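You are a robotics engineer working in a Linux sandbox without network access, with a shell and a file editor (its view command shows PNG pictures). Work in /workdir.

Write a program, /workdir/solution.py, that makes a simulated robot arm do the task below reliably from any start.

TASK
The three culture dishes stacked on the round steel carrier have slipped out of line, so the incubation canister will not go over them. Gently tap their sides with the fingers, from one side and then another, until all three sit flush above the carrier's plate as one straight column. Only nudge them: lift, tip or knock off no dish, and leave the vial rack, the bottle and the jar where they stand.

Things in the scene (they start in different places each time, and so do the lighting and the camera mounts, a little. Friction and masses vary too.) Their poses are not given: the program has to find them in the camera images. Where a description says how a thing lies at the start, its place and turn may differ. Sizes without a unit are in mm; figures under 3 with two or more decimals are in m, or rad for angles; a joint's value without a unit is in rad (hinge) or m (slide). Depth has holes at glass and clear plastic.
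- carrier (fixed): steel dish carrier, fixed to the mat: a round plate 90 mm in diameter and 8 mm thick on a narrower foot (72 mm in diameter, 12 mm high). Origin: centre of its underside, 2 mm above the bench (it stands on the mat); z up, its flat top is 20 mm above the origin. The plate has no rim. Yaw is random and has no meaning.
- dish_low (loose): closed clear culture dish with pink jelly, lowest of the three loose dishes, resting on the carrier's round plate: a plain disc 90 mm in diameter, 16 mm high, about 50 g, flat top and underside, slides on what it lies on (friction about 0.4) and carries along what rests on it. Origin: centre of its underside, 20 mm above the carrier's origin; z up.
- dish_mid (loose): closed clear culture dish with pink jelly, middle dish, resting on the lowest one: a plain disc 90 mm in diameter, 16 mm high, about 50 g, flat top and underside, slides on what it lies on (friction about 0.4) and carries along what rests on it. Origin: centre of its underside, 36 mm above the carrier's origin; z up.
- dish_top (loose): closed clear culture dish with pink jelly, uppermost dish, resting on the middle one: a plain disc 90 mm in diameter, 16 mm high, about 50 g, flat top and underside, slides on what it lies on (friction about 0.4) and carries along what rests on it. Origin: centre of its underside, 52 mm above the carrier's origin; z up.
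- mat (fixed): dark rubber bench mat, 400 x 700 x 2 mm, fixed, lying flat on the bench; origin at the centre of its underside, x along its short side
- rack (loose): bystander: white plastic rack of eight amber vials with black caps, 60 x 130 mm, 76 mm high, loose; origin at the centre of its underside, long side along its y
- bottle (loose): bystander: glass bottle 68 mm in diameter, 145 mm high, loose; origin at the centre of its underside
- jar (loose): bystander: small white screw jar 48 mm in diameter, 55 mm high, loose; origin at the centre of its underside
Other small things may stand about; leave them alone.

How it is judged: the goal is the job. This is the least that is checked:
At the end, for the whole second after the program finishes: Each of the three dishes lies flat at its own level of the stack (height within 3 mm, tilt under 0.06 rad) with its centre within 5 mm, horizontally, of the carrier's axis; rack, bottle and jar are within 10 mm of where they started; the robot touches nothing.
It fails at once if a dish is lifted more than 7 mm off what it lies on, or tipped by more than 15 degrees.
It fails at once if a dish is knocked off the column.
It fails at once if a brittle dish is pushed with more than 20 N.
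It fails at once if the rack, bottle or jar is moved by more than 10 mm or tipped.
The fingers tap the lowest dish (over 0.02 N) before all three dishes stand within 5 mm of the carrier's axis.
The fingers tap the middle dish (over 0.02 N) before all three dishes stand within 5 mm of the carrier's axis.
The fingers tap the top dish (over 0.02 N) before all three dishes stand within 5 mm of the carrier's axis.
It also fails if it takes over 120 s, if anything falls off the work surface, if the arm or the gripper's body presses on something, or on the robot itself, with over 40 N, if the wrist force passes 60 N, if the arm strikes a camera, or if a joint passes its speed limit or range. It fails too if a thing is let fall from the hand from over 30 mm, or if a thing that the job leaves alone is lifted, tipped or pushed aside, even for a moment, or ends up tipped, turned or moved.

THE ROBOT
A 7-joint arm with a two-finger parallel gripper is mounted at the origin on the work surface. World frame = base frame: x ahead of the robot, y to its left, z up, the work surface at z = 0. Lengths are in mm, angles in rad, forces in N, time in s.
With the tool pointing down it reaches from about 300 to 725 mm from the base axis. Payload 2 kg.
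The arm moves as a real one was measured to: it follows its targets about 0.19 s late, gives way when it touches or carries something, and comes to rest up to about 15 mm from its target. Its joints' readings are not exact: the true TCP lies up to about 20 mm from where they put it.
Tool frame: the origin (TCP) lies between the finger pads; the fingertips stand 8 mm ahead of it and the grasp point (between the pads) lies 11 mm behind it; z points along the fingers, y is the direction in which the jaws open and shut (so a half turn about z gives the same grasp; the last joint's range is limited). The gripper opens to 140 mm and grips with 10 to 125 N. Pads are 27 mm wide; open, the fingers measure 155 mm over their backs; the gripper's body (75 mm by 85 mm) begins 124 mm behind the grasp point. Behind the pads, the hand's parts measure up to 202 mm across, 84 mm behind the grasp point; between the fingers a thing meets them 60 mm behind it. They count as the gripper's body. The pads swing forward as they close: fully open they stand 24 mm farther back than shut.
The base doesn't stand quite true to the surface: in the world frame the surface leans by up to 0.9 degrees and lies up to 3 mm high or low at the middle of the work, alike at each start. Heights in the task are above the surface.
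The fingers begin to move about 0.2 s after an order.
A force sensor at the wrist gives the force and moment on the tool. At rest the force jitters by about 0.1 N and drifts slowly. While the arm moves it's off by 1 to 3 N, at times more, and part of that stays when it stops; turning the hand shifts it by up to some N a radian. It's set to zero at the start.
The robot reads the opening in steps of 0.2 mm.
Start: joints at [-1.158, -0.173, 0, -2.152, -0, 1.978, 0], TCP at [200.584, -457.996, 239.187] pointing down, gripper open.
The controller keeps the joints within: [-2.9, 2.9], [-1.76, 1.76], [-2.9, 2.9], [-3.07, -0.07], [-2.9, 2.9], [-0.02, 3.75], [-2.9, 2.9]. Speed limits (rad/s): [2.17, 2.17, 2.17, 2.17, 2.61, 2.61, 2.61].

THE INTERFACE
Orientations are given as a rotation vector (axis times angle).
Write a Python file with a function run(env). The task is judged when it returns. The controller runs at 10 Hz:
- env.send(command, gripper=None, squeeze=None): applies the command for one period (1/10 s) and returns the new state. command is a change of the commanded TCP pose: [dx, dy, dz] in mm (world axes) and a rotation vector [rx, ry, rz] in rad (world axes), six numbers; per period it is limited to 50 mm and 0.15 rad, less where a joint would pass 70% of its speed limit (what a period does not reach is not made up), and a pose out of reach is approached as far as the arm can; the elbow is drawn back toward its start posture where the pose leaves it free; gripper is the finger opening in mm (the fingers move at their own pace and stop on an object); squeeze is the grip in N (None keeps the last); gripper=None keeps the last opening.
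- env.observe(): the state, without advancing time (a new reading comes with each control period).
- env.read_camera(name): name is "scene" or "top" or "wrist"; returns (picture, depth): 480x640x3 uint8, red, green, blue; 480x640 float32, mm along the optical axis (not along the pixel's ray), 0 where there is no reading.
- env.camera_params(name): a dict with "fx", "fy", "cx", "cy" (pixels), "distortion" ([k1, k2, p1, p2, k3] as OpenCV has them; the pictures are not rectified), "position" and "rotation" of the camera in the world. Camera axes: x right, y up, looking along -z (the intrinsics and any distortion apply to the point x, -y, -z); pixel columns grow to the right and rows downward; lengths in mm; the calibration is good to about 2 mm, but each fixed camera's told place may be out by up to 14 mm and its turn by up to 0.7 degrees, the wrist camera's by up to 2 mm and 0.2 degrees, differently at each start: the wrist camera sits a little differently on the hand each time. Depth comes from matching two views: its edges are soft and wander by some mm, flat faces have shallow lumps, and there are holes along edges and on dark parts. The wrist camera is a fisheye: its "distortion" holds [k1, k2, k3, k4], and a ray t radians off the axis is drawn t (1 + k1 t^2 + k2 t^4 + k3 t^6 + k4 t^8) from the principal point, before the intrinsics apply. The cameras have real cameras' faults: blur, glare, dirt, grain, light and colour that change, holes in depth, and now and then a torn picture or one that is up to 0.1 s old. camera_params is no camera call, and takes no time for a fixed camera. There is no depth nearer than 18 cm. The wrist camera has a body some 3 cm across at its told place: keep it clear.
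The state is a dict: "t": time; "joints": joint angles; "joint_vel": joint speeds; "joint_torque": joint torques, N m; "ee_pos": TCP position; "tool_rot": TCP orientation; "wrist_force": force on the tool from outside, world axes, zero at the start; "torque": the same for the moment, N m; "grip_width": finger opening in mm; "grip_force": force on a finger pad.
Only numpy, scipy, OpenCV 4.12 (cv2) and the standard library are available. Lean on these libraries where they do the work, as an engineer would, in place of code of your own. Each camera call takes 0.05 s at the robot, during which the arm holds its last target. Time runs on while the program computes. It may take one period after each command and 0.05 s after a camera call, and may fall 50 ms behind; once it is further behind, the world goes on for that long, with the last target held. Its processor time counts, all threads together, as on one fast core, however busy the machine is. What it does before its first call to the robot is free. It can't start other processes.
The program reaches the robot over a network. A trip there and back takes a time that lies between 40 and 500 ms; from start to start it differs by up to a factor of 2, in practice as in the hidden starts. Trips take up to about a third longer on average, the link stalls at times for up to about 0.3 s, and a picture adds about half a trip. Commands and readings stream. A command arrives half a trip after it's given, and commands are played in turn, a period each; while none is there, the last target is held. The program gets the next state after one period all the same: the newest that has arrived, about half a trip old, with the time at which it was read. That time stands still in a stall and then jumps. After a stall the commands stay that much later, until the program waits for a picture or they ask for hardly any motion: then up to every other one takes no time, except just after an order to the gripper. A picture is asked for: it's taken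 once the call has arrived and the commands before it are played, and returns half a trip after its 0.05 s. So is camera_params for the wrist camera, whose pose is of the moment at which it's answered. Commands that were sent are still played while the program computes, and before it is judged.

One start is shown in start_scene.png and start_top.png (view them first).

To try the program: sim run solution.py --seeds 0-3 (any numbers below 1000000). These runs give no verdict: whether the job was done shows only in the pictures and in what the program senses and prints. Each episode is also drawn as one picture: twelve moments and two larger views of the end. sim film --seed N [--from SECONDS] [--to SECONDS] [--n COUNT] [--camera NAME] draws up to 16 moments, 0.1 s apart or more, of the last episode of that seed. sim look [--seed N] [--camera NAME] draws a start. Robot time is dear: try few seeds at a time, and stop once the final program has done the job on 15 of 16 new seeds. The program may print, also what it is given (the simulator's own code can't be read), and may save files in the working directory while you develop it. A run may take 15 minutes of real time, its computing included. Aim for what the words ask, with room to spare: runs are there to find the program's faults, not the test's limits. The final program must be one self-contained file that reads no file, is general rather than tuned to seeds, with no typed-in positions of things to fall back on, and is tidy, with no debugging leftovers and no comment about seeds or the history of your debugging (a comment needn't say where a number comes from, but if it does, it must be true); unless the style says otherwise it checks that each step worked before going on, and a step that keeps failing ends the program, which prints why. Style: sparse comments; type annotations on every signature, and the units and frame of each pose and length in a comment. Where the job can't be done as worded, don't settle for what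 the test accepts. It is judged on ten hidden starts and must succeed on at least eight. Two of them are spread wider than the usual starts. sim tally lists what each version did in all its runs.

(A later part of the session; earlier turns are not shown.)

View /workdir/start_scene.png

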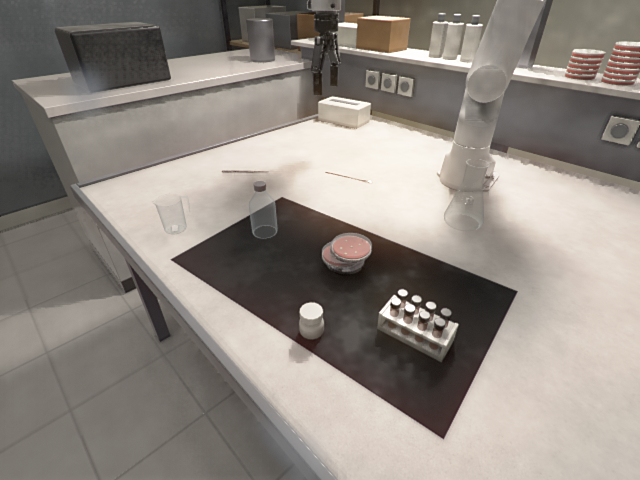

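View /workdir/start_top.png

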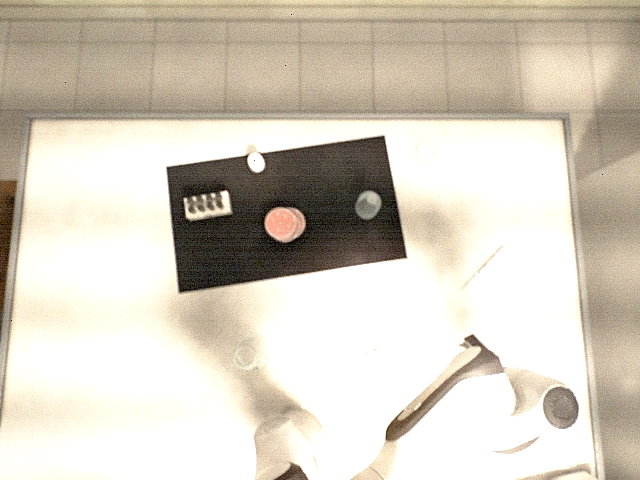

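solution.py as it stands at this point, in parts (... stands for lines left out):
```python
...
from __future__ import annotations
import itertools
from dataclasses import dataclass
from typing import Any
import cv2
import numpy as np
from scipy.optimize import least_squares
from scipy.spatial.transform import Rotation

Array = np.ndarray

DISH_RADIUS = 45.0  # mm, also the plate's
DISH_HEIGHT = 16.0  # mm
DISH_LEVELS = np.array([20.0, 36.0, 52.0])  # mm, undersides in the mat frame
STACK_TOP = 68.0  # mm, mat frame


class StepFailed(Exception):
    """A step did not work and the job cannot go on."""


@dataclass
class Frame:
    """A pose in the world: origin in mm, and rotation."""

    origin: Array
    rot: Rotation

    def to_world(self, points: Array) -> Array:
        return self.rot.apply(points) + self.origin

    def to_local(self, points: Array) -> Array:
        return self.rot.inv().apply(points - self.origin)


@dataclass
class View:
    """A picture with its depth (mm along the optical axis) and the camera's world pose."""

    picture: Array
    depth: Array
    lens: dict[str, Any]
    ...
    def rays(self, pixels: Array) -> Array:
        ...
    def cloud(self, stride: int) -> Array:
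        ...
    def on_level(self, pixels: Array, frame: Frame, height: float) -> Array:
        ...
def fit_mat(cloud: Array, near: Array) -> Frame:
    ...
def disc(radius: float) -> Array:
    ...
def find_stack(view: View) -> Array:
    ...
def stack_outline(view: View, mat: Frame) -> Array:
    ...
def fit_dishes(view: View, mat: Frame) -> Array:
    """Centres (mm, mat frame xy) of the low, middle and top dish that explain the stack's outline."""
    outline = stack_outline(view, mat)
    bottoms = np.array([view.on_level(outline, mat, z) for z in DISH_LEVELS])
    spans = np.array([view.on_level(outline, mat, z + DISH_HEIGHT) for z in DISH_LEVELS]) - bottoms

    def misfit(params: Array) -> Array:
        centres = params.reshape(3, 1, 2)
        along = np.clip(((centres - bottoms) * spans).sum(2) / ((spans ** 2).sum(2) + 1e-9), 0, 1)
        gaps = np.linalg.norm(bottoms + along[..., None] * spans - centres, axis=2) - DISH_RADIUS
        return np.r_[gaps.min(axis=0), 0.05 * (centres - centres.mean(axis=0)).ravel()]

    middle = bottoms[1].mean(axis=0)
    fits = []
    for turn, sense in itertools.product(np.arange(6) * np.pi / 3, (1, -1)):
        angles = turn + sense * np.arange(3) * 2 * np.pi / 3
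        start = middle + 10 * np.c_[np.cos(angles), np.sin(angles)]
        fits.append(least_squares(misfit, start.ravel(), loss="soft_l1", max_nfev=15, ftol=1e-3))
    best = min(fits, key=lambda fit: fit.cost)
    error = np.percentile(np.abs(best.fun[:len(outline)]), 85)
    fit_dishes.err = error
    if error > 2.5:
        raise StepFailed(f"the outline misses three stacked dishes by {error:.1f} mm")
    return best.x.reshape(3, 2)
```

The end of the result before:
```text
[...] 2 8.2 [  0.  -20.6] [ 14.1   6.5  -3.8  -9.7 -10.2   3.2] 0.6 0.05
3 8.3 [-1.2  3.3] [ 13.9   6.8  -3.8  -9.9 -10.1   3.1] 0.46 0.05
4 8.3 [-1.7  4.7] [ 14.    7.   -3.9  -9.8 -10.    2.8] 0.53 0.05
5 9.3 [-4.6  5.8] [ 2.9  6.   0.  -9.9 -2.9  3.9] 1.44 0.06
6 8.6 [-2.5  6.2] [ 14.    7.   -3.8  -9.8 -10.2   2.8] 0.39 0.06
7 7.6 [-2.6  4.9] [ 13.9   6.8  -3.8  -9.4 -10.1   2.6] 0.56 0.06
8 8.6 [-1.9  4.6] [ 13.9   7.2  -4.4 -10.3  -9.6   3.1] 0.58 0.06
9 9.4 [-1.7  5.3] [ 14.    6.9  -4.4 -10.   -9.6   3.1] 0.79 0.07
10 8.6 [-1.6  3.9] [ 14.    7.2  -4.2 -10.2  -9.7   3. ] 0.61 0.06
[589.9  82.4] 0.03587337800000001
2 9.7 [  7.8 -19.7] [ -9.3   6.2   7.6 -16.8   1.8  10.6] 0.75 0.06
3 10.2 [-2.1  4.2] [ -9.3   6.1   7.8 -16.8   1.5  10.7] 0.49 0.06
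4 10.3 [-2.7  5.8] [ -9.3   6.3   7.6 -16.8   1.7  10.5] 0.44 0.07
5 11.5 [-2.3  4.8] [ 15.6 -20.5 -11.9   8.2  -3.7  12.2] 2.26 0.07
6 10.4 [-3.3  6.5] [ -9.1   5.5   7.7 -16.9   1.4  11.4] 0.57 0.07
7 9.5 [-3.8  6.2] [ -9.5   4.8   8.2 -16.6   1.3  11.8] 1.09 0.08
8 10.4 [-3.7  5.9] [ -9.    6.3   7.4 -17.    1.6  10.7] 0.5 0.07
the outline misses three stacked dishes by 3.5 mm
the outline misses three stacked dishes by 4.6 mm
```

```bash
cd /workdir; cp solution.py perc.py; python3 - <<'E'
s=open('perc.py').read()
s=s.replace("    fit_dishes.err = error\n","")
s=s.replace('''STACK_TOP = 68.0  # mm, mat frame
''','''STACK_TOP = 68.0  # mm, mat frame

OPEN = 140.0  # mm between the pads
FLUSH = 91.5  # mm between the pads: a dish still has play
SQUEEZE = 10.0  # N, the least the gripper allows
HAND_HALF = np.array([25.0, 101.0])  # mm, tool x and y, of the parts that come down to the bystanders
CLEARANCE = 10.0  # mm, from each pad to the dishes on the way down
SURVEY_HEIGHT = 200.0  # mm, TCP in the world
HOVER_HEIGHT = 85.0  # mm, TCP in the mat frame
TIP_LOW, TIP_FLUSH = 7.0, 10.0  # mm, fingertips in the mat frame before and after the pads come in
TAP_STROKE = 14.0  # mm of commanded travel toward the plate; the arm gives way
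STRAIGHT = 4.0  # mm, spread of the dishes' centres that counts as one column
FORCE_LIMIT = 15.0  # N
TIME_LIMIT = 120.0  # s
PASS_TIME = 20.0  # s

PERIOD = 0.1  # s
LAG = 8  # periods until a command shows in the readings
STICTION = np.array([3, 13, 3, 16, 11, 15, 13]) * 1e-3  # rad by which each joint stops short
# Per joint: link length (mm), link offset (mm), twist (quarter turns); the last offset ends at the TCP.
LINKS = ((0, 333, 0), (0, 0, -1), (0, 316, 1), (82.5, 0, 1), (-82.5, 384, -1), (0, 0, 1), (88, 342.9, 1))
''')
s+='''

def find_obstacles(view: View, stack: Array) -> Array:
    """World xy offsets (mm) from the stack, at world xy `stack` (mm), of what stands round it."""
    cloud = view.cloud(1)
    points = fit_mat(cloud, stack).to_local(cloud)
    reach = np.linalg.norm(points[:, :2], axis=1)
    points = points[(reach > 80) & (reach < 220) & (points[:, 2] > 30) & (points[:, 2] < 200)]
    # Of a glass bottle only the cap has depth, so tall points get its shoulders round them.
    angles = np.arange(8) * np.pi / 4
    shoulders = points[points[:, 2] > 110, None, :2] + 22 * np.c_[np.cos(angles), np.sin(angles)]
    return np.vstack([points[:, :2], shoulders.reshape(-1, 2)])


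def jacobian(joints: Array) -> Array:
    """World TCP motion (mm, rad) per rad of each joint."""
    pose, axes, origins = np.eye(4), [], []
    for (length, offset, twist), angle in zip(LINKS, joints):
        link = np.eye(4)
        link[:3, :3] = Rotation.from_euler("XZ", [twist * np.pi / 2, angle]).as_matrix()
        link[:3, 3] = offset * link[:3, 2] + [length, 0, 0]
        pose = pose @ link
        axes.append(pose[:3, 2])
        origins.append(pose[:3, 3])
    return np.vstack([np.cross(axes, pose[:3, 3] - np.array(origins)).T, np.transpose(axes)])


def between(start: Frame, end: Frame) -> Array:
    """World shift (mm) and rotation vector (rad) from one pose to another."""
    return np.r_[end.origin - start.origin, (end.rot * start.rot.inv()).as_rotvec()]


def shifted(pose: Frame, change: Array) -> Frame:
    """The pose after a world shift (mm) and rotation vector (rad)."""
    return Frame(pose.origin + change[:3], Rotation.from_rotvec(change[3:]) * pose.rot)


def ease(steps: int) -> Array:
    """Shares of a smooth move done after each period."""
    return (1 - np.cos(np.pi * np.arange(1, steps + 1) / steps)) / 2


class Robot:
    """Steers the TCP to `aim`, leading each joint by what its friction would swallow."""

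    def __init__(self, env: Any) -> None:
        self.env = env
        self.lens = env.camera_params("wrist")
        self.state = env.observe()
        tcp = self.tcp
        self.mount = Frame(tcp.to_local(self.lens["position"]),
                           tcp.rot.inv() * Rotation.from_rotvec(self.lens["rotation"]))  # camera, tool frame
        self.aim = self.command = tcp
        self.lead = np.zeros(7)  # rad
        self.opening = OPEN

    @property
    def tcp(self) -> Frame:
        return Frame(np.array(self.state["ee_pos"]), Rotation.from_rotvec(self.state["tool_rot"]))

    def look(self, name: str) -> View:
        picture, depth = self.env.read_camera(name)
        self.state = self.env.observe()
        if name == "wrist":
            tcp = self.tcp
            return View(picture, depth, self.lens, Frame(tcp.to_world(self.mount.origin), tcp.rot * self.mount.rot))
        lens = self.env.camera_params(name)
        return View(picture, depth, lens, Frame(np.array(lens["position"]), Rotation.from_rotvec(lens["rotation"])))

    def step(self, aim: Frame, error: Array | None = None, unstick: bool = False) -> None:
        """One period toward world pose `aim`, working off a world pose `error` (mm, rad) if given."""
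        jac = jacobian(self.state["joints"])
        inverse = np.linalg.pinv(jac)
        intent = inverse @ between(self.aim, aim)
        if error is not None:
            short = inverse @ error
            self.lead += 0.08 * short
            if unstick:
                intent = np.where(np.abs(short) > 0.003, short, 0)
        sense = np.sign(intent)
        self.lead += sense * np.clip(STICTION - sense * self.lead, 0, STICTION * np.abs(intent) / 0.002)
        self.lead = np.clip(self.lead, -STICTION - 0.025, STICTION + 0.025)
        self.aim = aim
        self.send(shifted(aim, jac @ self.lead))

    def send(self, command: Frame) -> None:
        """One period toward the world pose `command`, as it is."""
        self.state = self.env.send(between(self.command, command), gripper=self.opening, squeeze=SQUEEZE)
        self.command = command

    def guard(self) -> None:
        force = np.linalg.norm(self.state["wrist_force"])
        if force > FORCE_LIMIT:
            raise StepFailed(f"the hand met {force:.0f} N")

    def move(self, goal: Frame, speed: float) -> None:
        """Move to world pose `goal` at a mean `speed` (mm/s)."""
        start = self.aim
        change = between(start, goal)
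        duration = max(np.linalg.norm(change[:3]) / speed, np.linalg.norm(change[3:]) / 0.8, 0.3)
        for share in ease(int(np.ceil(duration / PERIOD))):
            self.step(shifted(start, share * change))

    def settle(self, tolerance: float, periods: int = 25) -> Array:
        """Hold until at rest within `tolerance` (mm) of the aim; returns the shortfall (mm, tool frame)."""
        trail = []
        for count in range(periods):
            error = between(self.tcp, self.aim)
            trail.append(self.tcp.origin)
            near = np.linalg.norm(error[:3]) < tolerance and np.linalg.norm(error[3:5]) < 0.006 * tolerance
            if count >= LAG and near and np.linalg.norm(trail[-1] - trail[-3]) < 0.4 * tolerance:
                break
            self.guard()
            self.step(self.aim, error if count >= LAG else None, unstick=True)
        return self.tcp.to_local(self.aim.origin)

    def slide(self, height: float, speed: float, margin: float) -> None:
        """Move straight to world z `height` (mm) at a mean `speed` (mm/s), within `margin` (mm) along the jaws."""
        start = self.aim
        rise = height - start.origin[2]
        for share in ease(int(np.ceil(abs(rise) / speed / PERIOD))):
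            error = between(self.tcp, self.aim) * [1, 1, 0, 1, 1, 1]
            if abs(start.rot.inv().apply(error[:3])[1]) > margin:
                raise StepFailed("the hand strayed toward the dishes")
            self.guard()
            self.step(Frame(start.origin + [0, 0, share * rise], start.rot), error)


def tip_reach(opening: float) -> float:
    """How far (mm) the fingertips stand ahead of the TCP at an opening (mm); the pads swing on an arc."""
    return 8 - 100 * (1 - np.sqrt(1 - (opening / 215) ** 2))


def hand_axes(yaw: float) -> Array:
    """Columns: tool x and the jaw direction, in mat frame xy, of a downward hand at `yaw` (rad)."""
    return np.array([[np.cos(yaw), np.sin(yaw)], [np.sin(yaw), -np.cos(yaw)]])


@dataclass
class Stack:
    """The dishes' centres (mm, xy in the mat frame), lowest first."""

    mat: Frame
    centres: Array

    def spread(self) -> float:
        """Largest distance (mm) between two centres."""
        return float(np.linalg.norm(self.centres[:, None] - self.centres, axis=2).max())

    def extent(self, yaw: float) -> Array:
        """Range (mm) of the centres across and along the jaws."""
        return np.ptp(self.centres @ hand_axes(yaw), axis=0)

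    def room(self, yaw: float) -> float:
        """Gap (mm) between each open pad and the dishes."""
        return float(OPEN - self.extent(yaw)[1]) / 2 - DISH_RADIUS

    def middle(self, yaw: float) -> Array:
        """Mat frame xy (mm) that leaves equal room to both pads."""
        local = self.centres @ hand_axes(yaw)
        return hand_axes(yaw) @ (local.min(axis=0) + local.max(axis=0)) / 2

    def hover(self, yaw: float) -> Frame:
        """World pose of the hand above the stack, square to the mat."""
        return Frame(self.mat.to_world(np.r_[self.middle(yaw), HOVER_HEIGHT]),
                     self.mat.rot * Rotation.from_euler("ZX", [yaw, np.pi]))

    def flushed(self, yaw: float) -> Stack:
        """The stack to be expected after a pass at `yaw` (rad)."""
        jaw = hand_axes(yaw)[:, 1]
        return Stack(self.mat, self.centres - np.outer((self.centres - self.middle(yaw)) @ jaw, jaw))


def measure_stack(robot: Robot, near: Array) -> Stack:
    """Measure the stack that stands near world xy `near` (mm) with the wrist camera."""
    for _ in range(3):
        try:
            view = robot.look("wrist")
            mat = fit_mat(view.cloud(4), near)
            return Stack(mat, fit_dishes(view, mat))
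        except StepFailed as failure:
            reason = failure
            aside = robot.aim.to_world(np.array([12.0, 0, -15.0]))
            robot.move(Frame(aside, robot.aim.rot), 60)
            robot.settle(4.0)
    raise StepFailed(f"cannot measure the stack: {reason}")


def choose_yaw(stack: Stack, obstacles: Array, now: float, last: float | None) -> float:
    """Hand yaw (rad, mat frame) that fits round the stack and leaves it the least out of line."""
    bearing = np.arctan2(stack.mat.origin[1], stack.mat.origin[0])
    options = []
    for yaw in bearing + np.radians(np.arange(-115, 116, 5)):
        beyond = (np.abs(obstacles @ hand_axes(yaw)) - HAND_HALF).max(axis=1)
        if np.sum(beyond < 10) > 3 or stack.room(yaw) < CLEARANCE - 2:
            continue
        cost = stack.extent(yaw)[0] + 4 * max(CLEARANCE + 1.5 - stack.room(yaw), 0) + abs(yaw - now)
        cost += 0.5 * abs(yaw - bearing) + (0 if last is None else 10 * abs(np.cos(yaw - last)))
        options.append((cost, yaw))
    if not options:
        raise StepFailed("the open hand fits round the stack from no direction")
    return float(min(options)[1])


def straddle(robot: Robot, stack: Stack, yaw: float) -> None:
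    """Lower the open fingers on both sides of the stack to the level of the plate."""
    room = stack.room(yaw)
    robot.move(stack.hover(yaw), 60)
    if abs(robot.settle(max(0.2 * room, 2.0))[1]) > room - 5:
        raise StepFailed("the hand did not line up over the stack")
    robot.slide(robot.aim.origin[2] - HOVER_HEIGHT + TIP_LOW + tip_reach(OPEN), 45, room - 3)
    if robot.settle(3.0, 16)[2] > 4:
        raise StepFailed("the fingertips did not get down to the plate")


def bring_pads_in(robot: Robot) -> None:
    """Nudge the dishes into line between the pads, letting the plate centre the hand."""
    start = robot.aim
    jaw = start.rot.apply([0, 1, 0])
    given = 0.0
    openings = np.r_[np.arange(OPEN, 98, -1.6), np.arange(98, FLUSH, -0.8), np.full(LAG, FLUSH)]
    for opening in openings:
        robot.opening = float(opening)
        # The pads swing down as they close, which could tip an overhanging dish: rise to match.
        rise = tip_reach(opening) - tip_reach(OPEN) + (TIP_FLUSH - TIP_LOW) * (OPEN - opening) / (OPEN - FLUSH)
        pushed = (robot.tcp.origin - start.origin - [0, 0, rise]) @ jaw - given
        given += 0.5 * (pushed - np.clip(pushed, -2, 2))
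        error = between(robot.tcp, robot.aim) * [1, 1, 0, 1, 1, 1]
        error[:3] -= (error[:3] @ jaw) * jaw
        robot.guard()
        robot.step(Frame(start.origin + given * jaw + [0, 0, rise], start.rot), error)
    if robot.state["grip_width"] > FLUSH + 1.5:
        raise StepFailed(f"the pads stopped {robot.state['grip_width']:.1f} mm apart")


def tap_both_sides(robot: Robot) -> None:
    """Tap the column against the plate's edge with one pad, then the other."""
    start = robot.command
    jaw = robot.aim.rot.apply([0, 1, 0])
    strokes = np.interp(np.arange(1, 33), [0, 5, 9, 17, 21, 25], [0, 1, 1, -1, -1, 0]) * TAP_STROKE
    places, forces = [], []
    for stroke in strokes:
        robot.guard()
        robot.send(Frame(start.origin + stroke * jaw, start.rot))
        places.append(robot.tcp.origin @ jaw)
        forces.append(robot.state["wrist_force"] @ jaw)
    print(f"  tap: travel {np.ptp(places):.1f} mm, force {np.ptp(forces):.1f} N")


def withdraw(robot: Robot, height: float) -> None:
    """Open the fingers and rise to world z `height` (mm)."""
    robot.opening = OPEN
    for _ in range(4):
        robot.step(robot.aim)
    robot.move(Frame(np.r_[robot.aim.origin[:2], height], robot.aim.rot), 80)


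def survey(robot: Robot) -> tuple[Array, Array]:
    """World xy (mm) of the stack and of the obstacles relative to it, from the overhead camera."""
    for _ in range(3):
        try:
            view = robot.look("top")
            place = find_stack(view)
            return place, find_obstacles(view, place)
        except StepFailed as failure:
            reason = failure
    raise reason


def straighten(robot: Robot) -> None:
    place, obstacles = survey(robot)
    yaw = float(np.arctan2(place[1], place[0]))
    above = np.r_[place + 30 * hand_axes(yaw)[:, 0], SURVEY_HEIGHT]
    robot.move(Frame(above, Rotation.from_euler("ZX", [yaw, np.pi])), 220)
    robot.settle(6.0)
    stack = measure_stack(robot, place)
    last: float | None = None  # yaw of the last pass that worked
    done, failures = False, 0
    while True:
        if not done:
            yaw = choose_yaw(stack, obstacles, yaw, last)
        robot.move(stack.hover(yaw), 90)
        robot.settle(3.0, 18)
        stack = measure_stack(robot, stack.mat.to_world(np.r_[stack.middle(yaw), 0])[:2])
        print(f"{robot.state['t']:.1f} s: dishes {stack.spread():.1f} mm out of line")
        print("  dbg", np.round(stack.centres.ravel(), 1), round(yaw, 2), round(stack.room(yaw), 1), stack.mat.origin.round(1))
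        straight = stack.spread() < STRAIGHT
        if done and straight:
            return
        if robot.state["t"] > TIME_LIMIT - PASS_TIME:
            raise StepFailed("no time for another pass")
        if done or stack.room(yaw) < CLEARANCE - 2:
            done = False
            continue
        height = robot.aim.origin[2]
        try:
            straddle(robot, stack, yaw)
            bring_pads_in(robot)
            tap_both_sides(robot)
            done = straight and last is not None and abs(np.cos(yaw - last)) < 0.5
            stack, last, failures = stack.flushed(yaw), yaw, 0
        except StepFailed as failure:
            print(f"pass broken off: {failure}")
            failures += 1
        withdraw(robot, height)
        if failures == 3:
            raise StepFailed("three passes in a row failed")


def run(env: Any) -> None:
    try:
        straighten(Robot(env))
        print("The dishes stand in one column over the plate.")
    except StepFailed as failure:
        print(f"Stopped: {failure}")
'''
open('solution.py','w').write(s)
E
cat > wrap.txt <<'E'


import pickle as _pk, sys as _sys
_run = run
class _Rec:
    def __init__(s, env): s.e=env; s.log=[]; s.shots=[]
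    def observe(s): return s.e.observe()
    def camera_params(s,n):
        p=s.e.camera_params(n); s.shots.append(('p'+n,p)); return p
    def read_camera(s,n):
        r=s.e.read_camera(n); s.shots.append((n,r,s.e.observe())); return r
    def send(s,c,gripper=None,squeeze=None):
        o=s.e.send(c,gripper=gripper,squeeze=squeeze)
        f=_sys._getframe(1); rb=f.f_locals['self']; names=[]
        while f is not None and len(names)<5: names.append(f.f_code.co_name); f=f.f_back
        s.log.append(dict(o=o,aim=(rb.aim.origin.copy(),rb.aim.rot.as_rotvec()),cmd=rb.command.origin+c[:3],g=gripper,lead=rb.lead.copy(),who=[n for n in names if n not in('send','step','run','straighten')]))
        return o
def run(env):
    r=_Rec(env)
    try: _run(r)
    finally:
        try: r.read_camera('scene'); r.camera_params('scene')
        finally: _pk.dump((r.shots,r.log),open('data/r_%d.pkl'%int(abs([s for s in r.shots if s[0]=='ptop'][0][1]['position'][0])*1000),'wb'))
E
cat > pl.py <<'E'
import pickle,sys,glob,os,numpy as np
from scipy.spatial.transform import Rotation as R
np.set_printoptions(linewidth=220,suppress=True,precision=1,floatmode='fixed',sign=' ')
f=sorted(glob.glob('data/r_*'),key=os.path.getmtime)[int(sys.argv[1])]
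shots,log=pickle.load(open(f,'rb'))
for l in log[::int(sys.argv[4]) if len(sys.argv)>4 else 2]:
    o=l['o']
    if not float(sys.argv[2])<o['t']<float(sys.argv[3]): continue
    A=R.from_rotvec(l['aim'][1])
    print('%5.1f %-16s'%(o['t'],l['who'][0][:16]),'z %.1f/%.1f'%(o['ee_pos'][2],l['aim'][0][2]),'pos',o['ee_pos'][:2],'e',A.inv().apply(o['ee_pos']-l['aim'][0]),((A.inv()*R.from_rotvec(o['tool_rot'])).as_rotvec()*1000).round().astype(int),'F',A.inv().apply(o['wrist_force']),'w %.1f g %.1f'%(o['grip_width'],o['grip_force']),(l['lead']*1000).round().astype(int))
E
cat solution.py wrap.txt > dev.py; sim run dev.py --seeds 0; python3 pl.py -1 5 36
```

```text
seed 0: ran (120.24 s, 0.65 s of it while the program computed)
  peaks (forces smoothed over 0.04 s; joint_speed as a share of its limit): {'wrist_N': 17.55, 'joint_speed': 0.47}
  printed:
    11.3 s: dishes 29.3 mm out of line
      dbg [-23.2  17.8  -5.1  -5.3 -11.1  22.7] 0.4 10.8 [599.3  60.8  -1.5]
    pass broken off: the hand did not line up over the stack
    17.9 s: dishes 28.9 mm out of line
      dbg [-25.7   5.   -7.9 -17.8 -13.7  10. ] 0.36 10.9 [587.2  67.9  -3.5]
    pass broken off: the hand met 17 N
    26.9 s: dishes 28.6 mm out of line
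      dbg [12.7 13.6 29.7 -9.3 23.6 17.9] 0.38 11.2 [572.6  62.5  10.2]
      tap: travel 21.1 mm, force 1.9 N
    47.2 s: dishes 13.4 mm out of line
      dbg [ -3.6 -25.7   9.6 -23.7   6.6 -22.3] -1.2 18.5 [595.8  65.5   9.6]
    pass broken off: the hand met 17 N
    57.4 s: dishes 13.1 mm out of line
      dbg [-0.1 -1.4 12.4  2.6 10.   2.2] -1.2 18.4 [598.8  40.8  16.7]
      tap: travel 0.9 mm, force 8.8 N
    77.8 s: dishes 5.8 mm out of line
      dbg [-2.9  2.5 -0.2  7.6 -1.8  2.7] 0.33 22.9 [604.9  41.5   9.7]
      tap: travel 2.8 mm, force 9.8 N
    98.2 s: dishes 12.5 mm out of line
      dbg [ -4.1   5.7 -11.2  10.3  -8.7  17.3] -1.24 22.4 [603.4  46.4  10.6]
      tap: travel 2.0 mm, force 9.9 N
    117.7 s: dishes 5.1 mm out of line
      dbg [ 3.7  7.7  5.1 12.6  3.9  8.9] 0.34 22.9 [594.8  57.1   9.9]
    Stopped: no time for another pass
seed 0 drawn, picture: /workdir/pics/film_5_0.png
1 run
  5.3 settle           z 199.7/200.0 pos [ 625.0   89.7] e [ 5.7 -2.4  0.3] [  6  29   7] F [-2.6  1.1  0.2] w 140.1 g 0.0 [  3  13   3  16 -11  13  13]
  5.5 settle           z 199.0/200.0 pos [ 627.4   90.1] e [ 8.1 -2.3  1.0] [  5  28   7] F [-2.9  1.0  0.2] w 140.1 g 0.0 [  3  13   3  17 -12 -15 -13]
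  5.7 settle           z 199.0/200.0 pos [ 628.3   88.3] e [ 8.8 -0.5  1.0] [  0  28   9] F [-3.1  0.7  0.1] w 140.1 g 0.0 [  3  14   3  19 -12 -21 -14]
  5.8 settle           z 198.7/200.0 pos [ 628.6   87.6] e [ 9.0  0.2  1.3] [-4 28  9] F [-2.8  1.0  0.0] w 140.1 g 0.0 [  3  14   3  21   6 -27 -16]
  6.0 settle           z 197.7/200.0 pos [ 628.9   86.3] e [ 9.0  1.5  2.3] [-11  26  10] F [-2.6  0.8  0.1] w 140.1 g 0.0 [ -3  13   3  22  12 -33 -19]
  6.3 settle           z 195.8/200.0 pos [ 624.7   84.5] e [ 4.6  2.8  4.2] [-18  12   1] F [-3.8  1.1  0.4] w 140.1 g 0.0 [ -4 -13   4  23  15 -39 -22]
  6.4 settle           z 194.4/200.0 pos [ 621.1   83.2] e [ 0.9  3.6  5.6] [-21   1  -8] F [-3.0  0.8  0.3] w 140.1 g 0.0 [ -5 -14   4  24  18 -40 -24]
  6.7 settle           z 194.2/200.0 pos [ 618.6   85.5] e [-1.2  1.0  5.8] [-12  -7  -7] F [-2.7  0.7 -0.1] w 140.1 g 0.0 [ -6 -15   5  25  22 -40 -25]
  6.8 settle           z 194.3/200.0 pos [ 617.7   87.1] e [-2.0 -0.7  5.7] [ -6 -10  -4] F [-3.0  0.5  0.3] w 140.1 g 0.0 [ -7 -16   5  25  24 -40 -25]
  8.0 move             z 211.3/198.5 pos [ 622.7   87.1] e [  3.4  -0.3 -12.8] [ 5  8  5] F [-2.5  0.6  0.3] w 140.1 g 0.0 [ -7 -17   5 -16  22  -4 -26]
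  8.2 move             z 211.3/186.9 pos [ 622.7   87.1] e [  6.6  -2.3 -24.4] [  9   4  34] F [-2.4  0.6  0.3] w 140.1 g 0.0 [ -7 -17   5 -16   5  15 -26]
  8.5 move             z 211.3/166.3 pos [ 622.7   87.0] e [ 12.6  -5.1 -44.9] [15 -2 86] F [-2.5  0.5  0.1] w 140.1 g 0.0 [ -7 -17   5 -16 -11  15 -26]
  8.6 move             z 211.3/141.6 pos [ 622.7   87.0] e [ 20.7  -7.3 -69.5] [ 22 -10 148] F [-2.5  0.4  0.3] w 140.1 g 0.0 [ -7 -17   5 -16 -11  15 -26]
  8.9 move             z 200.0/118.2 pos [ 618.4   86.2] e [ 24.3  -9.2 -81.5] [ 29 -24 192] F [-3.2  0.1 -0.0] w 140.1 g 0.0 [ -7 -17   5 -16 -11  15 -26]
  9.0 move             z 197.1/101.7 pos [ 618.0   85.9] e [ 29.9  -9.3 -95.1] [ 34 -28 229] F [-3.5  0.6 -0.8] w 140.1 g 0.0 [ -7 -17   5 -16 -11  15 -26]
  9.3 move             z 172.9/95.7 pos [ 616.5   79.5] e [ 27.6  -4.7 -76.7] [ 29 -19 181] F [-2.8  0.3  0.1] w 140.1 g 0.0 [ -7 -17   5 -16 -11  15 -26]
  9.5 settle           z 144.5/95.7 pos [ 610.4   72.6] e [ 18.5  -1.8 -48.4] [ 20 -12 115] F [-2.8  0.4  1.4] w 140.1 g 0.0 [ -7 -17   5 -16 -11  15 -26]
  9.6 settle           z 132.2/95.7 pos [ 607.1   69.6] e [ 13.9  -0.8 -36.1] [16 -9 86] F [-2.3  2.1 -0.3] w 140.1 g 0.0 [ -7 -17   5 -16 -11  15 -26]
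  9.9 settle           z 104.7/95.7 pos [ 598.2   62.6] e [ 2.3  1.3 -8.9] [ 7 -1 17] F [-3.7 -0.2  0.9] w 140.1 g 0.0 [ -7 -17   5 -16 -11  15 -26]
 10.1 settle           z 98.1/95.7 pos [ 595.8   61.1] e [-0.8  1.5 -2.4] [ 5  1 -2] F [-3.0  0.2  0.8] w 140.1 g 0.0 [ -7 -17   5 -16 -11  15 -26]
 10.3 settle           z 97.7/95.7 pos [ 595.9   61.1] e [-0.6  1.5 -1.9] [ 4  2 -6] F [-3.4  0.7 -0.1] w 140.1 g 0.0 [  3  13   5 -16 -12  16  14]
 11.5 move             z 82.0/86.3 pos [ 586.5   64.2] e [-3.5  2.5  4.3] [ -1 -10 -14] F [-3.5  0.6  0.5] w 140.1 g 0.0 [  3  13   5 -16   0  16  14]
 11.7 settle           z 82.0/83.2 pos [ 586.6   64.1] e [-1.9  5.4  1.3] [ -4  -5 -14] F [-3.5  0.4  0.3] w 140.1 g 0.0 [  3  13   5 -16   5  16  14]
 12.0 settle           z 82.0/83.2 pos [ 586.6   64.1] e [-1.9  5.4  1.3] [ -4  -5 -14] F [-3.4  0.4  0.3] w 140.1 g 0.0 [  3  13   5 -16   5  16  14]
 12.1 settle           z 82.0/83.2 pos [ 586.6   64.1] e [-1.9  5.3  1.3] [ -4  -5 -14] F [-3.4  0.6  0.3] w 140.1 g 0.0 [  3  13   5 -16   5  16  14]
 12.4 settle           z 73.9/83.2 pos [ 579.1   69.3] e [-6.8 -2.5  9.2] [  2 -20 -10] F [-3.9 -0.3  0.6] w 140.1 g 0.0 [  3  13   5 -16   5  16  14]
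 12.6 settle           z 70.7/83.2 pos [ 577.0   71.3] e [-7.9 -5.3 12.3] [  4 -25 -10] F [-2.9  0.3  0.3] w 140.1 g 0.0 [ -3 -13   4  16  11  16  14]
 12.8 settle           z 70.6/83.2 pos [ 577.1   70.9] e [-8.0 -4.8 12.4] [  4 -25  -8] F [-3.3  0.5 -0.1] w 140.1 g 0.0 [ -3 -16   4  17  12  16  14]
 13.0 settle           z 70.6/83.2 pos [ 577.2   70.6] e [-8.1 -4.6 12.4] [  4 -25  -7] F [-3.0  0.6 -0.1] w 140.1 g 0.0 [ -4 -18   4  18  13  16  14]
 13.2 settle           z 70.7/83.2 pos [ 577.8   70.8] e [-7.5 -4.5 12.3] [  4 -23  -6] F [-3.7 -0.1  0.5] w 140.1 g 0.0 [ -4 -21   4  20  13  17  14]
 13.4 settle           z 83.4/83.2 pos [ 594.3   71.2] e [ 8.0  1.9 -0.1] [-5 15  1] F [-2.2  1.3  0.2] w 140.1 g 0.0 [ -5 -23   4  20  14 -15  13]
 13.6 settle           z 96.3/83.2 pos [ 603.3   70.6] e [ 16.2   6.3 -12.8] [-11  38   7] F [-3.3  0.2 -0.1] w 140.1 g 0.0 [ -5 -24   4 -18  14 -17 -13]
 13.8 settle           z 97.3/83.2 pos [ 603.7   70.6] e [ 16.6   6.4 -13.8] [-11  40   8] F [-3.3  0.7  0.3] w 140.1 g 0.0 [ -5  13   4 -21  14 -20 -14]
 13.9 settle           z 97.4/83.2 pos [ 603.9   70.6] e [ 16.8   6.5 -14.0] [-11  40   9] F [-3.6  0.6  0.4] w 140.1 g 0.0 [ -5  14   4 -24  14 -22 -14]
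 14.1 settle           z 98.3/83.2 pos [ 604.8   70.5] e [ 17.5   7.0 -14.9] [-11  42  10] F [-3.6  0.2  0.0] w 140.1 g 0.0 [ -5  14   5 -28  14 -25 -15]
 14.4 withdraw         z 86.9/83.2 pos [ 587.2   68.4] e [ 0.4  1.8 -3.7] [-1  4  9] F [-3.3  1.5 -0.2] w 140.1 g 0.0 [ -5  14   5 -28  14 -25 -15]
 14.6 withdraw         z 73.4/83.2 pos [ 573.7   67.6] e [-12.4  -3.1   9.6] [  8 -26   7] F [-3.7  1.0 -0.1] w 140.1 g 0.0 [ -5  14   5 -28  14 -25 -15]
 14.8 move             z 61.1/92.6 pos [ 566.4   66.9] e [-19.6  -5.9  31.2] [ 14 -47   6] F [-3.2  0.2 -0.0] w 140.1 g 0.0 [ -5 -13   5  16  14 -25 -15]
 15.0 move             z 58.7/92.6 pos [ 565.0   66.7] e [-20.9  -6.1  33.5] [ 15 -52  -5] F [-3.4  0.4  0.0] w 140.1 g 0.0 [-3 13  3 -2 14 15 13]
 15.2 move             z 58.6/83.2 pos [ 564.6   66.8] e [-21.0  -5.4  24.3] [ 14 -53 -34] F [-3.2  0.6 -0.2] w 140.1 g 0.0 [  0  13  -2 -16  14  15  13]
 15.4 settle           z 58.8/83.2 pos [ 564.7   66.7] e [-20.9  -5.3  24.0] [ 13 -53 -34] F [-3.9  0.9  1.0] w 140.1 g 0.0 [  0  13  -2 -16  14  15  13]
 15.5 settle           z 63.4/83.2 pos [ 568.5   67.0] e [-17.2  -4.1  19.5] [ 11 -44 -33] F [-4.4  0.2  2.0] w 140.1 g 0.0 [  0  13  -2 -16  14  15  13]
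 15.8 settle           z 97.6/83.2 pos [ 592.5   69.7] e [  6.5   2.7 -14.3] [ -3  13 -28] F [-2.4  0.9 -2.3] w 140.1 g 0.0 [  0  13  -2 -16  14  15  13]
 16.0 settle           z 76.1/83.2 pos [ 577.7   66.5] e [-8.6 -0.0  7.0] [  7 -21  -2] F [-4.0  0.3  0.5] w 140.1 g 0.0 [  0  13  -2 -16  14  15  13]
 16.2 settle           z 68.8/83.2 pos [ 575.6   65.8] e [-11.0  -0.4  14.3] [  8 -27   5] F [-3.3  0.5  0.4] w 140.1 g 0.0 [  3 -14  -2  17  14  16  14]
 16.4 settle           z 68.9/83.2 pos [ 576.0   66.0] e [-10.5  -0.4  14.2] [  8 -26   6] F [-3.4  0.5 -0.1] w 140.1 g 0.0 [  4 -17  -2  18  13  16  14]
 16.5 settle           z 68.9/83.2 pos [ 576.1   66.1] e [-10.3  -0.4  14.1] [  8 -26   7] F [-3.2  0.3 -0.1] w 140.1 g 0.0 [  4 -20  -2  20  13  16  14]
 16.7 settle           z 71.3/83.2 pos [ 581.0   66.8] e [-5.5  0.7 11.8] [  6 -13   7] F [-4.1 -0.8  2.4] w 140.1 g 0.0 [  5 -22  -1  22  -5  16  14]
 16.9 settle           z 91.3/83.2 pos [ 600.1   70.9] e [14.0  4.2 -7.9] [-5 31  6] F [-2.4  1.7 -0.1] w 140.1 g 0.0 [  5 -25  -1 -16 -11 -16  14]
 18.2 move             z 84.6/82.0 pos [ 583.8   70.8] e [ 9.0 -1.8 -2.6] [-2 16  2] F [-3.1  0.7  0.1] w 140.1 g 0.0 [  1 -25  -3 -16  -9 -16 -13]
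 18.4 settle           z 84.6/81.7 pos [ 583.8   70.8] e [12.5 -1.8 -3.1] [-4 21  2] F [-3.0  0.6 -0.0] w 140.1 g 0.0 [  0 -25  -3 -16  -8 -16 -13]
 18.6 settle           z 84.6/81.7 pos [ 583.8   70.7] e [12.4 -1.8 -3.1] [-4 21  2] F [-3.1  0.7 -0.0] w 140.1 g 0.0 [  0 -25  -3 -16  -8 -16 -13]
 18.8 settle           z 84.1/81.7 pos [ 582.8   69.7] e [11.2 -1.1 -2.6] [-3 19  4] F [-2.8  0.2  0.0] w 140.1 g 0.0 [  0 -25  -3 -16  -8 -16 -13]
 19.0 settle           z 82.2/81.7 pos [ 578.1   66.6] e [ 5.7  0.0 -0.6] [-2  7  3] F [-3.5  1.0  0.7] w 140.1 g 0.0 [  0 -25  -3 -16  -8 -16 -13]
 19.2 settle           z 81.4/81.7 pos [ 574.5   63.7] e [ 1.3  1.4  0.3] [-1  1  3] F [-3.4  0.3  0.0] w 140.1 g 0.0 [  0 -25  -3 -17  -8 -16 -13]
 19.4 settle           z 81.8/81.7 pos [ 573.7   63.3] e [ 0.4  1.5 -0.1] [-1  0  3] F [-3.3  0.4  0.5] w 140.1 g 0.0 [  0 -26  -3 -17  -8 -16 -14]
 19.6 slide            z 81.9/81.2 pos [ 573.6   63.3] e [ 0.3  1.5 -0.7] [-1  0  3] F [-3.1  0.4  0.2] w 140.1 g 0.0 [  0 -21  -3 -18  -8  -7 -13]
 19.8 slide            z 81.9/77.0 pos [ 573.5   63.3] e [ 0.2  1.5 -4.8] [-1  0  2] F [-3.1  0.3  0.1] w 140.1 g 0.0 [  0  13  -3 -18 -10  15 -11]
 20.0 slide            z 81.8/69.1 pos [ 573.5   63.3] e [  0.0   1.7 -12.7] [-1  0  2] F [-3.1  0.3  0.2] w 140.1 g 0.0 [  0  13  -3 -18 -11  15  -7]
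 20.2 slide            z 81.8/58.2 pos [ 573.3   63.3] e [ -0.3   1.9 -23.6] [-1  0  2] F [-3.0  0.4 -0.0] w 140.1 g 0.0 [  1  13  -3 -18 -11  15  -1]
 20.3 slide            z 81.2/45.1 pos [ 572.5   63.2] e [ -1.2   1.9 -36.1] [-1 -2  2] F [-2.7  0.5 -0.1] w 140.1 g 0.0 [  1  13  -3 -19 -11  15   6]
 20.6 slide            z 67.5/31.1 pos [ 563.5   62.2] e [-10.0  -0.3 -36.3] [  5 -22   1] F [-2.7  0.8  0.3] w 140.1 g 0.0 [  1  13  -3 -18 -11  16  13]
 20.8 slide            z 56.9/17.4 pos [ 562.1   62.2] e [-11.3  -0.7 -39.3] [  6 -27   0] F [-3.9  0.1  0.4] w 140.1 g 0.0 [  1  14  -3 -17 -11  20  13]
 21.0 slide            z 45.8/5.3 pos [ 562.4   61.9] e [-11.1  -0.4 -40.4] [  7 -27   1] F [-2.9  1.2  0.4] w 140.1 g 0.0 [  1  15  -3 -17 -11  25  13]
 21.2 slide            z 31.7/-4.3 pos [ 562.3   61.4] e [-11.3  -0.0 -35.8] [  7 -26   1] F [-3.2  0.8 -0.8] w 140.1 g 0.0 [  2  17  -3 -16 -11  30  14]
 21.4 slide            z 18.2/-10.3 pos [ 562.5   61.2] e [-11.1   0.1 -28.4] [  7 -25   2] F [-3.4  0.0  0.2] w 140.1 g 0.0 [  2  18  -3 -16 -12  34  14]
 21.6 slide            z 3.0/-12.4 pos [ 563.7   61.7] e [ -9.7  -0.2 -15.4] [  7 -21   1] F [-3.1  0.2  0.3] w 140.1 g 0.0 [  3  19  -3 -16 -12  39  15]
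 21.8 settle           z -5.6/-12.4 pos [ 565.0   62.2] e [-8.1 -0.4 -6.7] [  7 -18   4] F [-6.3 -0.7 -8.1] w 140.1 g 3.7 [  3  19  -3 -16 -12  39  15]
 22.0 settle           z -5.8/-12.4 pos [ 565.2   62.3] e [-7.9 -0.4 -6.6] [  6 -17   7] F [ -7.6  -1.3 -11.3] w 140.1 g 5.6 [  3  19  -3 -16 -12  39  15]
 22.1 settle           z -5.9/-12.4 pos [ 565.5   62.5] e [-7.6 -0.5 -6.4] [  6 -15  11] F [ -8.8  -1.5 -14.0] w 140.1 g 7.1 [  3  19  -3 -16 -12  39  15]
 22.4 withdraw         z -6.1/-12.4 pos [ 565.8   62.7] e [-7.3 -0.6 -6.3] [  5 -14  15] F [ -9.6  -1.7 -15.9] w 140.1 g 8.0 [  3  19  -3 -16 -12  39  15]
 22.6 withdraw         z -6.1/-12.4 pos [ 565.8   62.7] e [-7.2 -0.6 -6.2] [  5 -13  16] F [ -9.6  -1.7 -16.3] w 140.1 g 8.1 [  3  19  -3 -16 -12  39  15]
 22.8 move             z -6.1/-6.0 pos [ 565.9   62.7] e [-7.1 -0.7  0.2] [  5 -13  16] F [ -9.7  -1.7 -16.1] w 140.1 g 8.1 [  3 -13  -3 -14 -10 -15  12]
 23.0 move             z -6.1/11.5 pos [ 565.8   62.7] e [-6.9 -1.1 17.7] [  5 -13  16] F [ -9.6  -1.7 -16.1] w 140.1 g 8.1 [  2 -13  -2  -8  -3 -15   2]
 23.2 move             z -6.1/35.4 pos [ 565.8   62.7] e [-6.6 -1.6 41.6] [  4 -13  16] F [ -9.6  -1.8 -16.1] w 140.1 g 8.1 [  2 -13  -1   0   5 -15 -10]
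 23.4 move             z -5.8/59.3 pos [ 566.0   62.7] e [-6.2 -2.0 65.2] [  4 -13  16] F [-8.0 -1.2 -9.1] w 140.1 g 4.6 [  1 -13   1   8  11 -15 -13]
 23.6 move             z -5.3/76.8 pos [ 566.0   62.7] e [-5.9 -2.4 82.1] [  4 -13  16] F [-3.1  0.4 -0.0] w 140.1 g 0.1 [  1 -13   1  15  11 -15 -13]
 23.8 move             z 6.0/83.2 pos [ 570.3   63.3] e [-1.7 -1.3 77.2] [ 2 -3 15] F [-2.1  0.6  0.9] w 140.1 g 0.0 [  1 -13   2  16  11 -15 -13]
 24.0 move             z 27.5/82.0 pos [ 575.3   63.6] e [  2.6   0.7  54.6] [-1  5 22] F [-3.8  0.6  0.4] w 140.1 g 0.0 [ -2   3   3  16   6   1 -13]
 24.1 settle           z 35.2/81.7 pos [ 576.8   63.6] e [  3.8   1.3  46.5] [-2  7 24] F [-3.5 -0.2  1.5] w 140.1 g 0.0 [ -2   9   3  16   5   6 -13]
 24.4 settle           z 74.6/81.7 pos [ 583.8   64.1] e [ 10.0   4.3   7.0] [-7 20 23] F [-3.8  0.3 -0.6] w 140.1 g 0.0 [ -2   9   3  16   5   6 -13]
 24.4 settle           z 82.3/81.7 pos [ 584.8   64.3] e [10.9  4.6 -0.6] [-8 23 23] F [-4.3  0.8 -0.6] w 140.1 g 0.0 [ -2   9   3  16   5   6 -13]
 24.7 settle           z 90.4/81.7 pos [ 585.0   64.5] e [11.0  4.7 -8.7] [-9 24 23] F [-3.3  0.1 -0.4] w 140.1 g 0.0 [ -2   9   3  16   5   6 -13]
 25.0 settle           z 86.6/81.7 pos [ 583.3   64.2] e [ 9.4  4.2 -4.9] [-7 18  9] F [-3.6  1.0  0.4] w 140.1 g 0.0 [ -3   9   3 -16  11 -15 -15]
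 25.2 settle           z 84.1/81.7 pos [ 582.2   64.1] e [ 8.4  3.9 -2.5] [-6 14  6] F [-3.4  0.7  0.4] w 140.1 g 0.0 [ -3 -14   4 -19  12 -16 -16]
 25.4 settle           z 83.9/81.7 pos [ 582.1   64.1] e [ 8.3  3.8 -2.2] [-6 13  5] F [-3.2  0.4  0.3] w 140.1 g 0.0 [ -3 -15   4 -21  12 -17 -17]
 25.6 settle           z 83.8/81.7 pos [ 582.1   64.1] e [ 8.3  3.8 -2.2] [-6 13  5] F [-3.1  0.5  0.1] w 140.1 g 0.0 [ -3 -17   4 -24  13 -19 -18]
 25.8 settle           z 75.5/81.7 pos [ 569.9   62.5] e [-3.5  0.6  6.3] [  0 -12   5] F [-3.8 -0.1  0.2] w 140.1 g 0.0 [ -3 -18   5 -26  13 -19 -19]
 26.9 move             z 74.1/83.0 pos [ 565.8   62.2] e [-9.3 -1.0  9.0] [  3 -23   1] F [-3.5  0.7  0.1] w 140.1 g 0.0 [ -3 -19   5  -7  13 -10 -19]
 27.2 move             z 74.1/91.0 pos [ 565.7   62.1] e [-20.4  -4.1  16.5] [  9 -46   1] F [-3.4  0.6  0.1] w 140.1 g 0.0 [ -3 -19   5  16  13  15 -19]
 27.4 move             z 74.1/95.9 pos [ 565.7   62.1] e [-27.3  -5.9  20.9] [ 13 -61   1] F [-3.4  0.7  0.1] w 140.1 g 0.0 [ -3 -19   5  16  13  15 -19]
 27.6 settle           z 74.1/95.9 pos [ 565.7   62.1] e [-27.3  -5.9  20.9] [ 13 -61   1] F [-3.4  0.8  0.1] w 140.1 g 0.0 [ -3 -19   5  16  13  15 -19]
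 27.9 settle           z 90.3/95.9 pos [ 585.2   64.7] e [-7.8 -0.6  5.3] [  1 -14   1] F [-3.3  0.8 -0.4] w 140.1 g 0.0 [ -3 -19   5  16  13  15 -19]
 28.1 settle           z 105.8/95.9 pos [ 601.5   66.8] e [ 8.5  3.9 -9.5] [-8 22  2] F [-2.8  0.6 -1.1] w 140.1 g 0.0 [ -3 -19   5  16  13  15 -19]
 28.1 settle           z 108.8/95.9 pos [ 605.2   67.2] e [ 12.2   4.9 -12.4] [-10  30   2] F [-2.3  0.2  0.4] w 140.1 g 0.0 [ -3 -19   5  16  13  15 -19]
 28.4 settle           z 110.0/95.9 pos [ 606.9   67.5] e [ 13.9   5.3 -13.5] [-11  34   2] F [-3.4  0.3  0.2] w 140.1 g 0.0 [ -3  14   5 -17  13 -16 -19]
 28.4 settle           z 110.0/95.9 pos [ 606.9   67.5] e [ 13.9   5.3 -13.5] [-11  34   2] F [-3.4  0.3  0.2] w 140.1 g 0.0 [ -3  15   5 -20  14 -17 -20]
 28.8 settle           z 110.0/95.9 pos [ 606.9   67.5] e [ 13.9   5.4 -13.5] [-11  34   2] F [-3.3  0.4  0.3] w 140.1 g 0.0 [ -3  16   5 -23  14 -19 -20]
 29.0 settle           z 110.0/95.9 pos [ 606.9   67.5] e [ 13.9   5.3 -13.5] [-11  34   2] F [-3.2  0.4  0.3] w 140.1 g 0.0 [ -3  17   6 -26  15 -21 -20]
 29.2 settle           z 91.0/95.9 pos [ 587.6   65.0] e [-5.4 -0.1  4.8] [  1 -13   1] F [-3.7  1.9  0.4] w 140.1 g 0.0 [ -3  18   6 -28  15 -22 -21]
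 29.4 settle           z 73.6/95.9 pos [ 576.2   63.7] e [-17.0  -3.6  21.7] [  9 -45   0] F [-3.1  0.5  0.3] w 140.1 g 0.0 [ -3 -13   6  16  16  15 -21]
 29.6 settle           z 73.0/95.9 pos [ 575.9   63.8] e [-17.3  -3.7  22.4] [  9 -46  -1] F [-3.3  0.5  0.3] w 140.1 g 0.0 [ -3 -17   6  18  16  16 -21]
 29.8 settle           z 72.4/95.9 pos [ 575.0   63.8] e [-18.2  -4.1  22.9] [ 10 -48  -1] F [-3.1 -0.1  0.0] w 140.1 g 0.0 [ -3 -22   6  21  17  16 -22]
 30.0 slide            z 70.9/95.4 pos [ 572.8   63.6] e [-20.2  -4.8  23.8] [ 11 -52  -1] F [-2.9  0.1  0.1] w 140.1 g 0.0 [ -3 -18   6  20  17  21 -21]
 30.1 slide            z 78.2/91.3 pos [ 583.7   65.2] e [-9.2 -1.9 12.7] [  4 -25  -1] F [-4.5  0.2  0.5] w 140.1 g 0.0 [ -3  13   6  -2  16  28 -19]
 30.5 slide            z 108.6/83.4 pos [ 607.0   68.3] e [ 14.6   5.0 -24.7] [-11  37   0] F [-3.1  0.9 -0.1] w 140.1 g 0.0 [ -3  13   6 -16  14  28 -15]
 30.7 slide            z 110.2/72.4 pos [ 608.2   68.6] e [ 16.3   5.6 -37.2] [-12  41   0] F [-3.3  0.6  0.2] w 140.1 g 0.0 [ -3  13   6 -17  10  21  -9]
 30.8 slide            z 110.8/59.3 pos [ 609.2   68.8] e [ 17.7   6.2 -50.8] [-12  44   0] F [-3.2  0.2 -0.2] w 140.1 g 0.0 [ -3  13   6 -17   6  15  -2]
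 31.0 slide            z 98.9/45.3 pos [ 600.6   67.8] e [  9.4   4.0 -53.2] [-7 22  0] F [-3.1  0.3  0.1] w 140.1 g 0.0 [ -3  13   6 -17   2  15   5]
 31.2 slide            z 75.8/31.7 pos [ 587.5   66.4] e [ -3.6   0.2 -44.3] [ 2 -8 -1] F [-2.4  0.6  0.8] w 140.1 g 0.0 [ -3  13   5 -17  -3  15  12]
 31.4 slide            z 61.1/19.5 pos [ 583.4   66.0] e [ -7.6  -1.1 -41.9] [  5 -19  -2] F [-3.7  0.7 -0.5] w 140.1 g 0.0 [ -3  14   5 -16  -7  17  13]
 31.6 slide            z 52.6/10.0 pos [ 581.8   66.0] e [ -9.1  -1.6 -43.0] [  6 -23  -2] F [-3.7  0.9 -0.4] w 140.1 g 0.0 [ -3  16   4 -16 -11  21  13]
 31.8 slide            z 38.2/3.9 pos [ 580.7   66.2] e [-10.3  -2.4 -34.7] [  8 -25  -3] F [-2.5  0.5 -0.2] w 140.1 g 0.0 [ -3  18   4 -16 -11  25  14]
 32.0 slide            z 23.3/1.8 pos [ 580.2   66.4] e [-11.0  -3.2 -21.9] [  9 -26  -4] F [-3.3 -0.0 -0.5] w 140.1 g 0.0 [ -3  19   4 -16 -11  29  15]
 32.2 settle           z 9.1/1.8 pos [ 580.3   66.3] e [-11.4  -3.6  -7.7] [  9 -25  -4] F [-2.9  0.5  0.8] w 140.1 g 0.0 [ -3  19   4 -16 -11  29  15]
 32.4 settle           z -1.3/1.8 pos [ 580.9   66.1] e [-11.3  -3.5   2.7] [  9 -23  -3] F [-3.6  0.2 -0.2] w 140.1 g 0.0 [ -3  19   4 -16 -11  29  15]
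 32.6 settle           z -6.0/1.8 pos [ 581.4   66.1] e [-10.9  -3.4   7.4] [  8 -21  -1] F [-5.4 -0.2 -5.7] w 140.1 g 3.0 [ -3  19   4 -16 -11  29  15]
 32.8 settle           z -6.1/1.8 pos [ 581.6   66.2] e [-10.7  -3.4   7.5] [  8 -20   0] F [-6.1 -0.6 -7.3] w 140.1 g 3.5 [ -3  19   4 -16 -11  29  15]
 33.0 settle           z -6.1/1.8 pos [ 581.6   66.2] e [-10.7  -3.5   7.5] [  8 -20   1] F [-6.4 -0.7 -7.8] w 140.1 g 3.8 [ -2 -13   4  17 -12  30  15]
 33.2 settle           z -6.1/1.8 pos [ 581.6   66.2] e [-10.7  -3.5   7.5] [  8 -20   1] F [-6.5 -0.7 -8.5] w 140.1 g 4.0 [ -2 -14   3  19 -13  30  15]
 33.5 settle           z -6.1/1.8 pos [ 581.6   66.2] e [-10.7  -3.5   7.5] [  8 -20   1] F [-6.6 -0.8 -8.6] w 140.1 g 4.1 [ -2 -14   3  22 -13  31  16]
 33.6 settle           z -4.8/1.8 pos [ 585.5   66.8] e [-6.8 -2.5  6.3] [ 6 -9  2] F [-4.1  0.6  1.6] w 140.1 g 0.0 [ -1 -15   3  24 -14  32  16]
 33.9 bring_pads_in    z 10.1/2.5 pos [ 609.9   70.0] e [17.5  4.1 -6.9] [-7 43  2] F [-2.3  1.8 -0.8] w 140.1 g 0.0 [  0 -14   3  23 -14  19  16]
 34.1 bring_pads_in    z 13.1/4.0 pos [ 613.2   70.4] e [20.7  3.1 -8.4] [-9 50  2] F [-3.2  0.8  0.1] w 140.1 g 0.0 [ -3 -17   2  22 -10 -15 -10]
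 34.1 bring_pads_in    z 13.2/5.4 pos [ 613.5   70.5] e [21.0  2.3 -7.1] [-9 51  2] F [-3.4  0.8  0.2] w 140.1 g 0.0 [ -4 -20   1  20  -8 -24 -14]
 34.3 bring_pads_in    z 13.8/6.8 pos [ 614.5   70.6] e [22.0  2.3 -6.3] [-10  53   2] F [-3.4  0.5  0.4] w 140.1 g 0.0 [ -5 -23   1  18  -7 -34 -15]
 34.6 bring_pads_in    z 14.1/8.1 pos [ 614.9   70.7] e [22.3  2.1 -5.4] [-10  54   2] F [-3.2  0.8 -0.0] w 138.5 g 0.0 [ -5 -26   0  16  -6 -40 -16]
 34.8 bring_pads_in    z 12.5/9.3 pos [ 608.6   68.5] e [15.6  1.7 -2.7] [-6 35  2] F [-3.1  0.1  0.0] w 135.3 g 0.0 [ -6 -29   0  16  -6 -40 -18]
 35.0 bring_pads_in    z 13.3/10.5 pos [ 605.9   67.1] e [12.6  2.1 -2.4] [-5 26  2] F [-3.1  0.5  0.6] w 132.1 g 0.0 [ -7 -31   0  15  -5 -40 -19]
 35.2 bring_pads_in    z 14.7/11.7 pos [ 603.3   65.8] e [ 9.6  2.2 -2.7] [-4 18  2] F [-3.5  0.8 -0.2] w 129.0 g 0.0 [ -7 -33   0  15  -5 -40 -20]
 35.5 bring_pads_in    z 16.5/12.8 pos [ 601.5   64.7] e [ 7.6  2.4 -3.4] [-3 13  2] F [-3.7  0.7  0.2] w 125.8 g 0.0 [ -8 -35  -1  16  -4 -40 -20]
 35.6 bring_pads_in    z 18.7/13.9 pos [ 601.5   64.4] e [ 7.5  2.4 -4.5] [-4 13  1] F [-3.2 -0.4 -0.4] w 123.4 g 0.6 [ -8 -37  -1  16  -3 -40 -21]
 35.8 bring_pads_in    z 20.5/15.0 pos [ 601.7   64.2] e [ 7.7  2.4 -5.2] [-4 14  1] F [-2.8  0.5  0.3] w 120.8 g 0.0 [ -8 -38  -1  16  -2 -40 -22]
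 35.9 bring_pads_in    z 22.4/16.1 pos [ 602.1   63.9] e [ 8.0  2.4 -6.0] [-4 15  1] F [-3.6  0.2  0.1] w 119.2 g 0.1 [ -9 -38  -1  16  -1 -40 -23]
```

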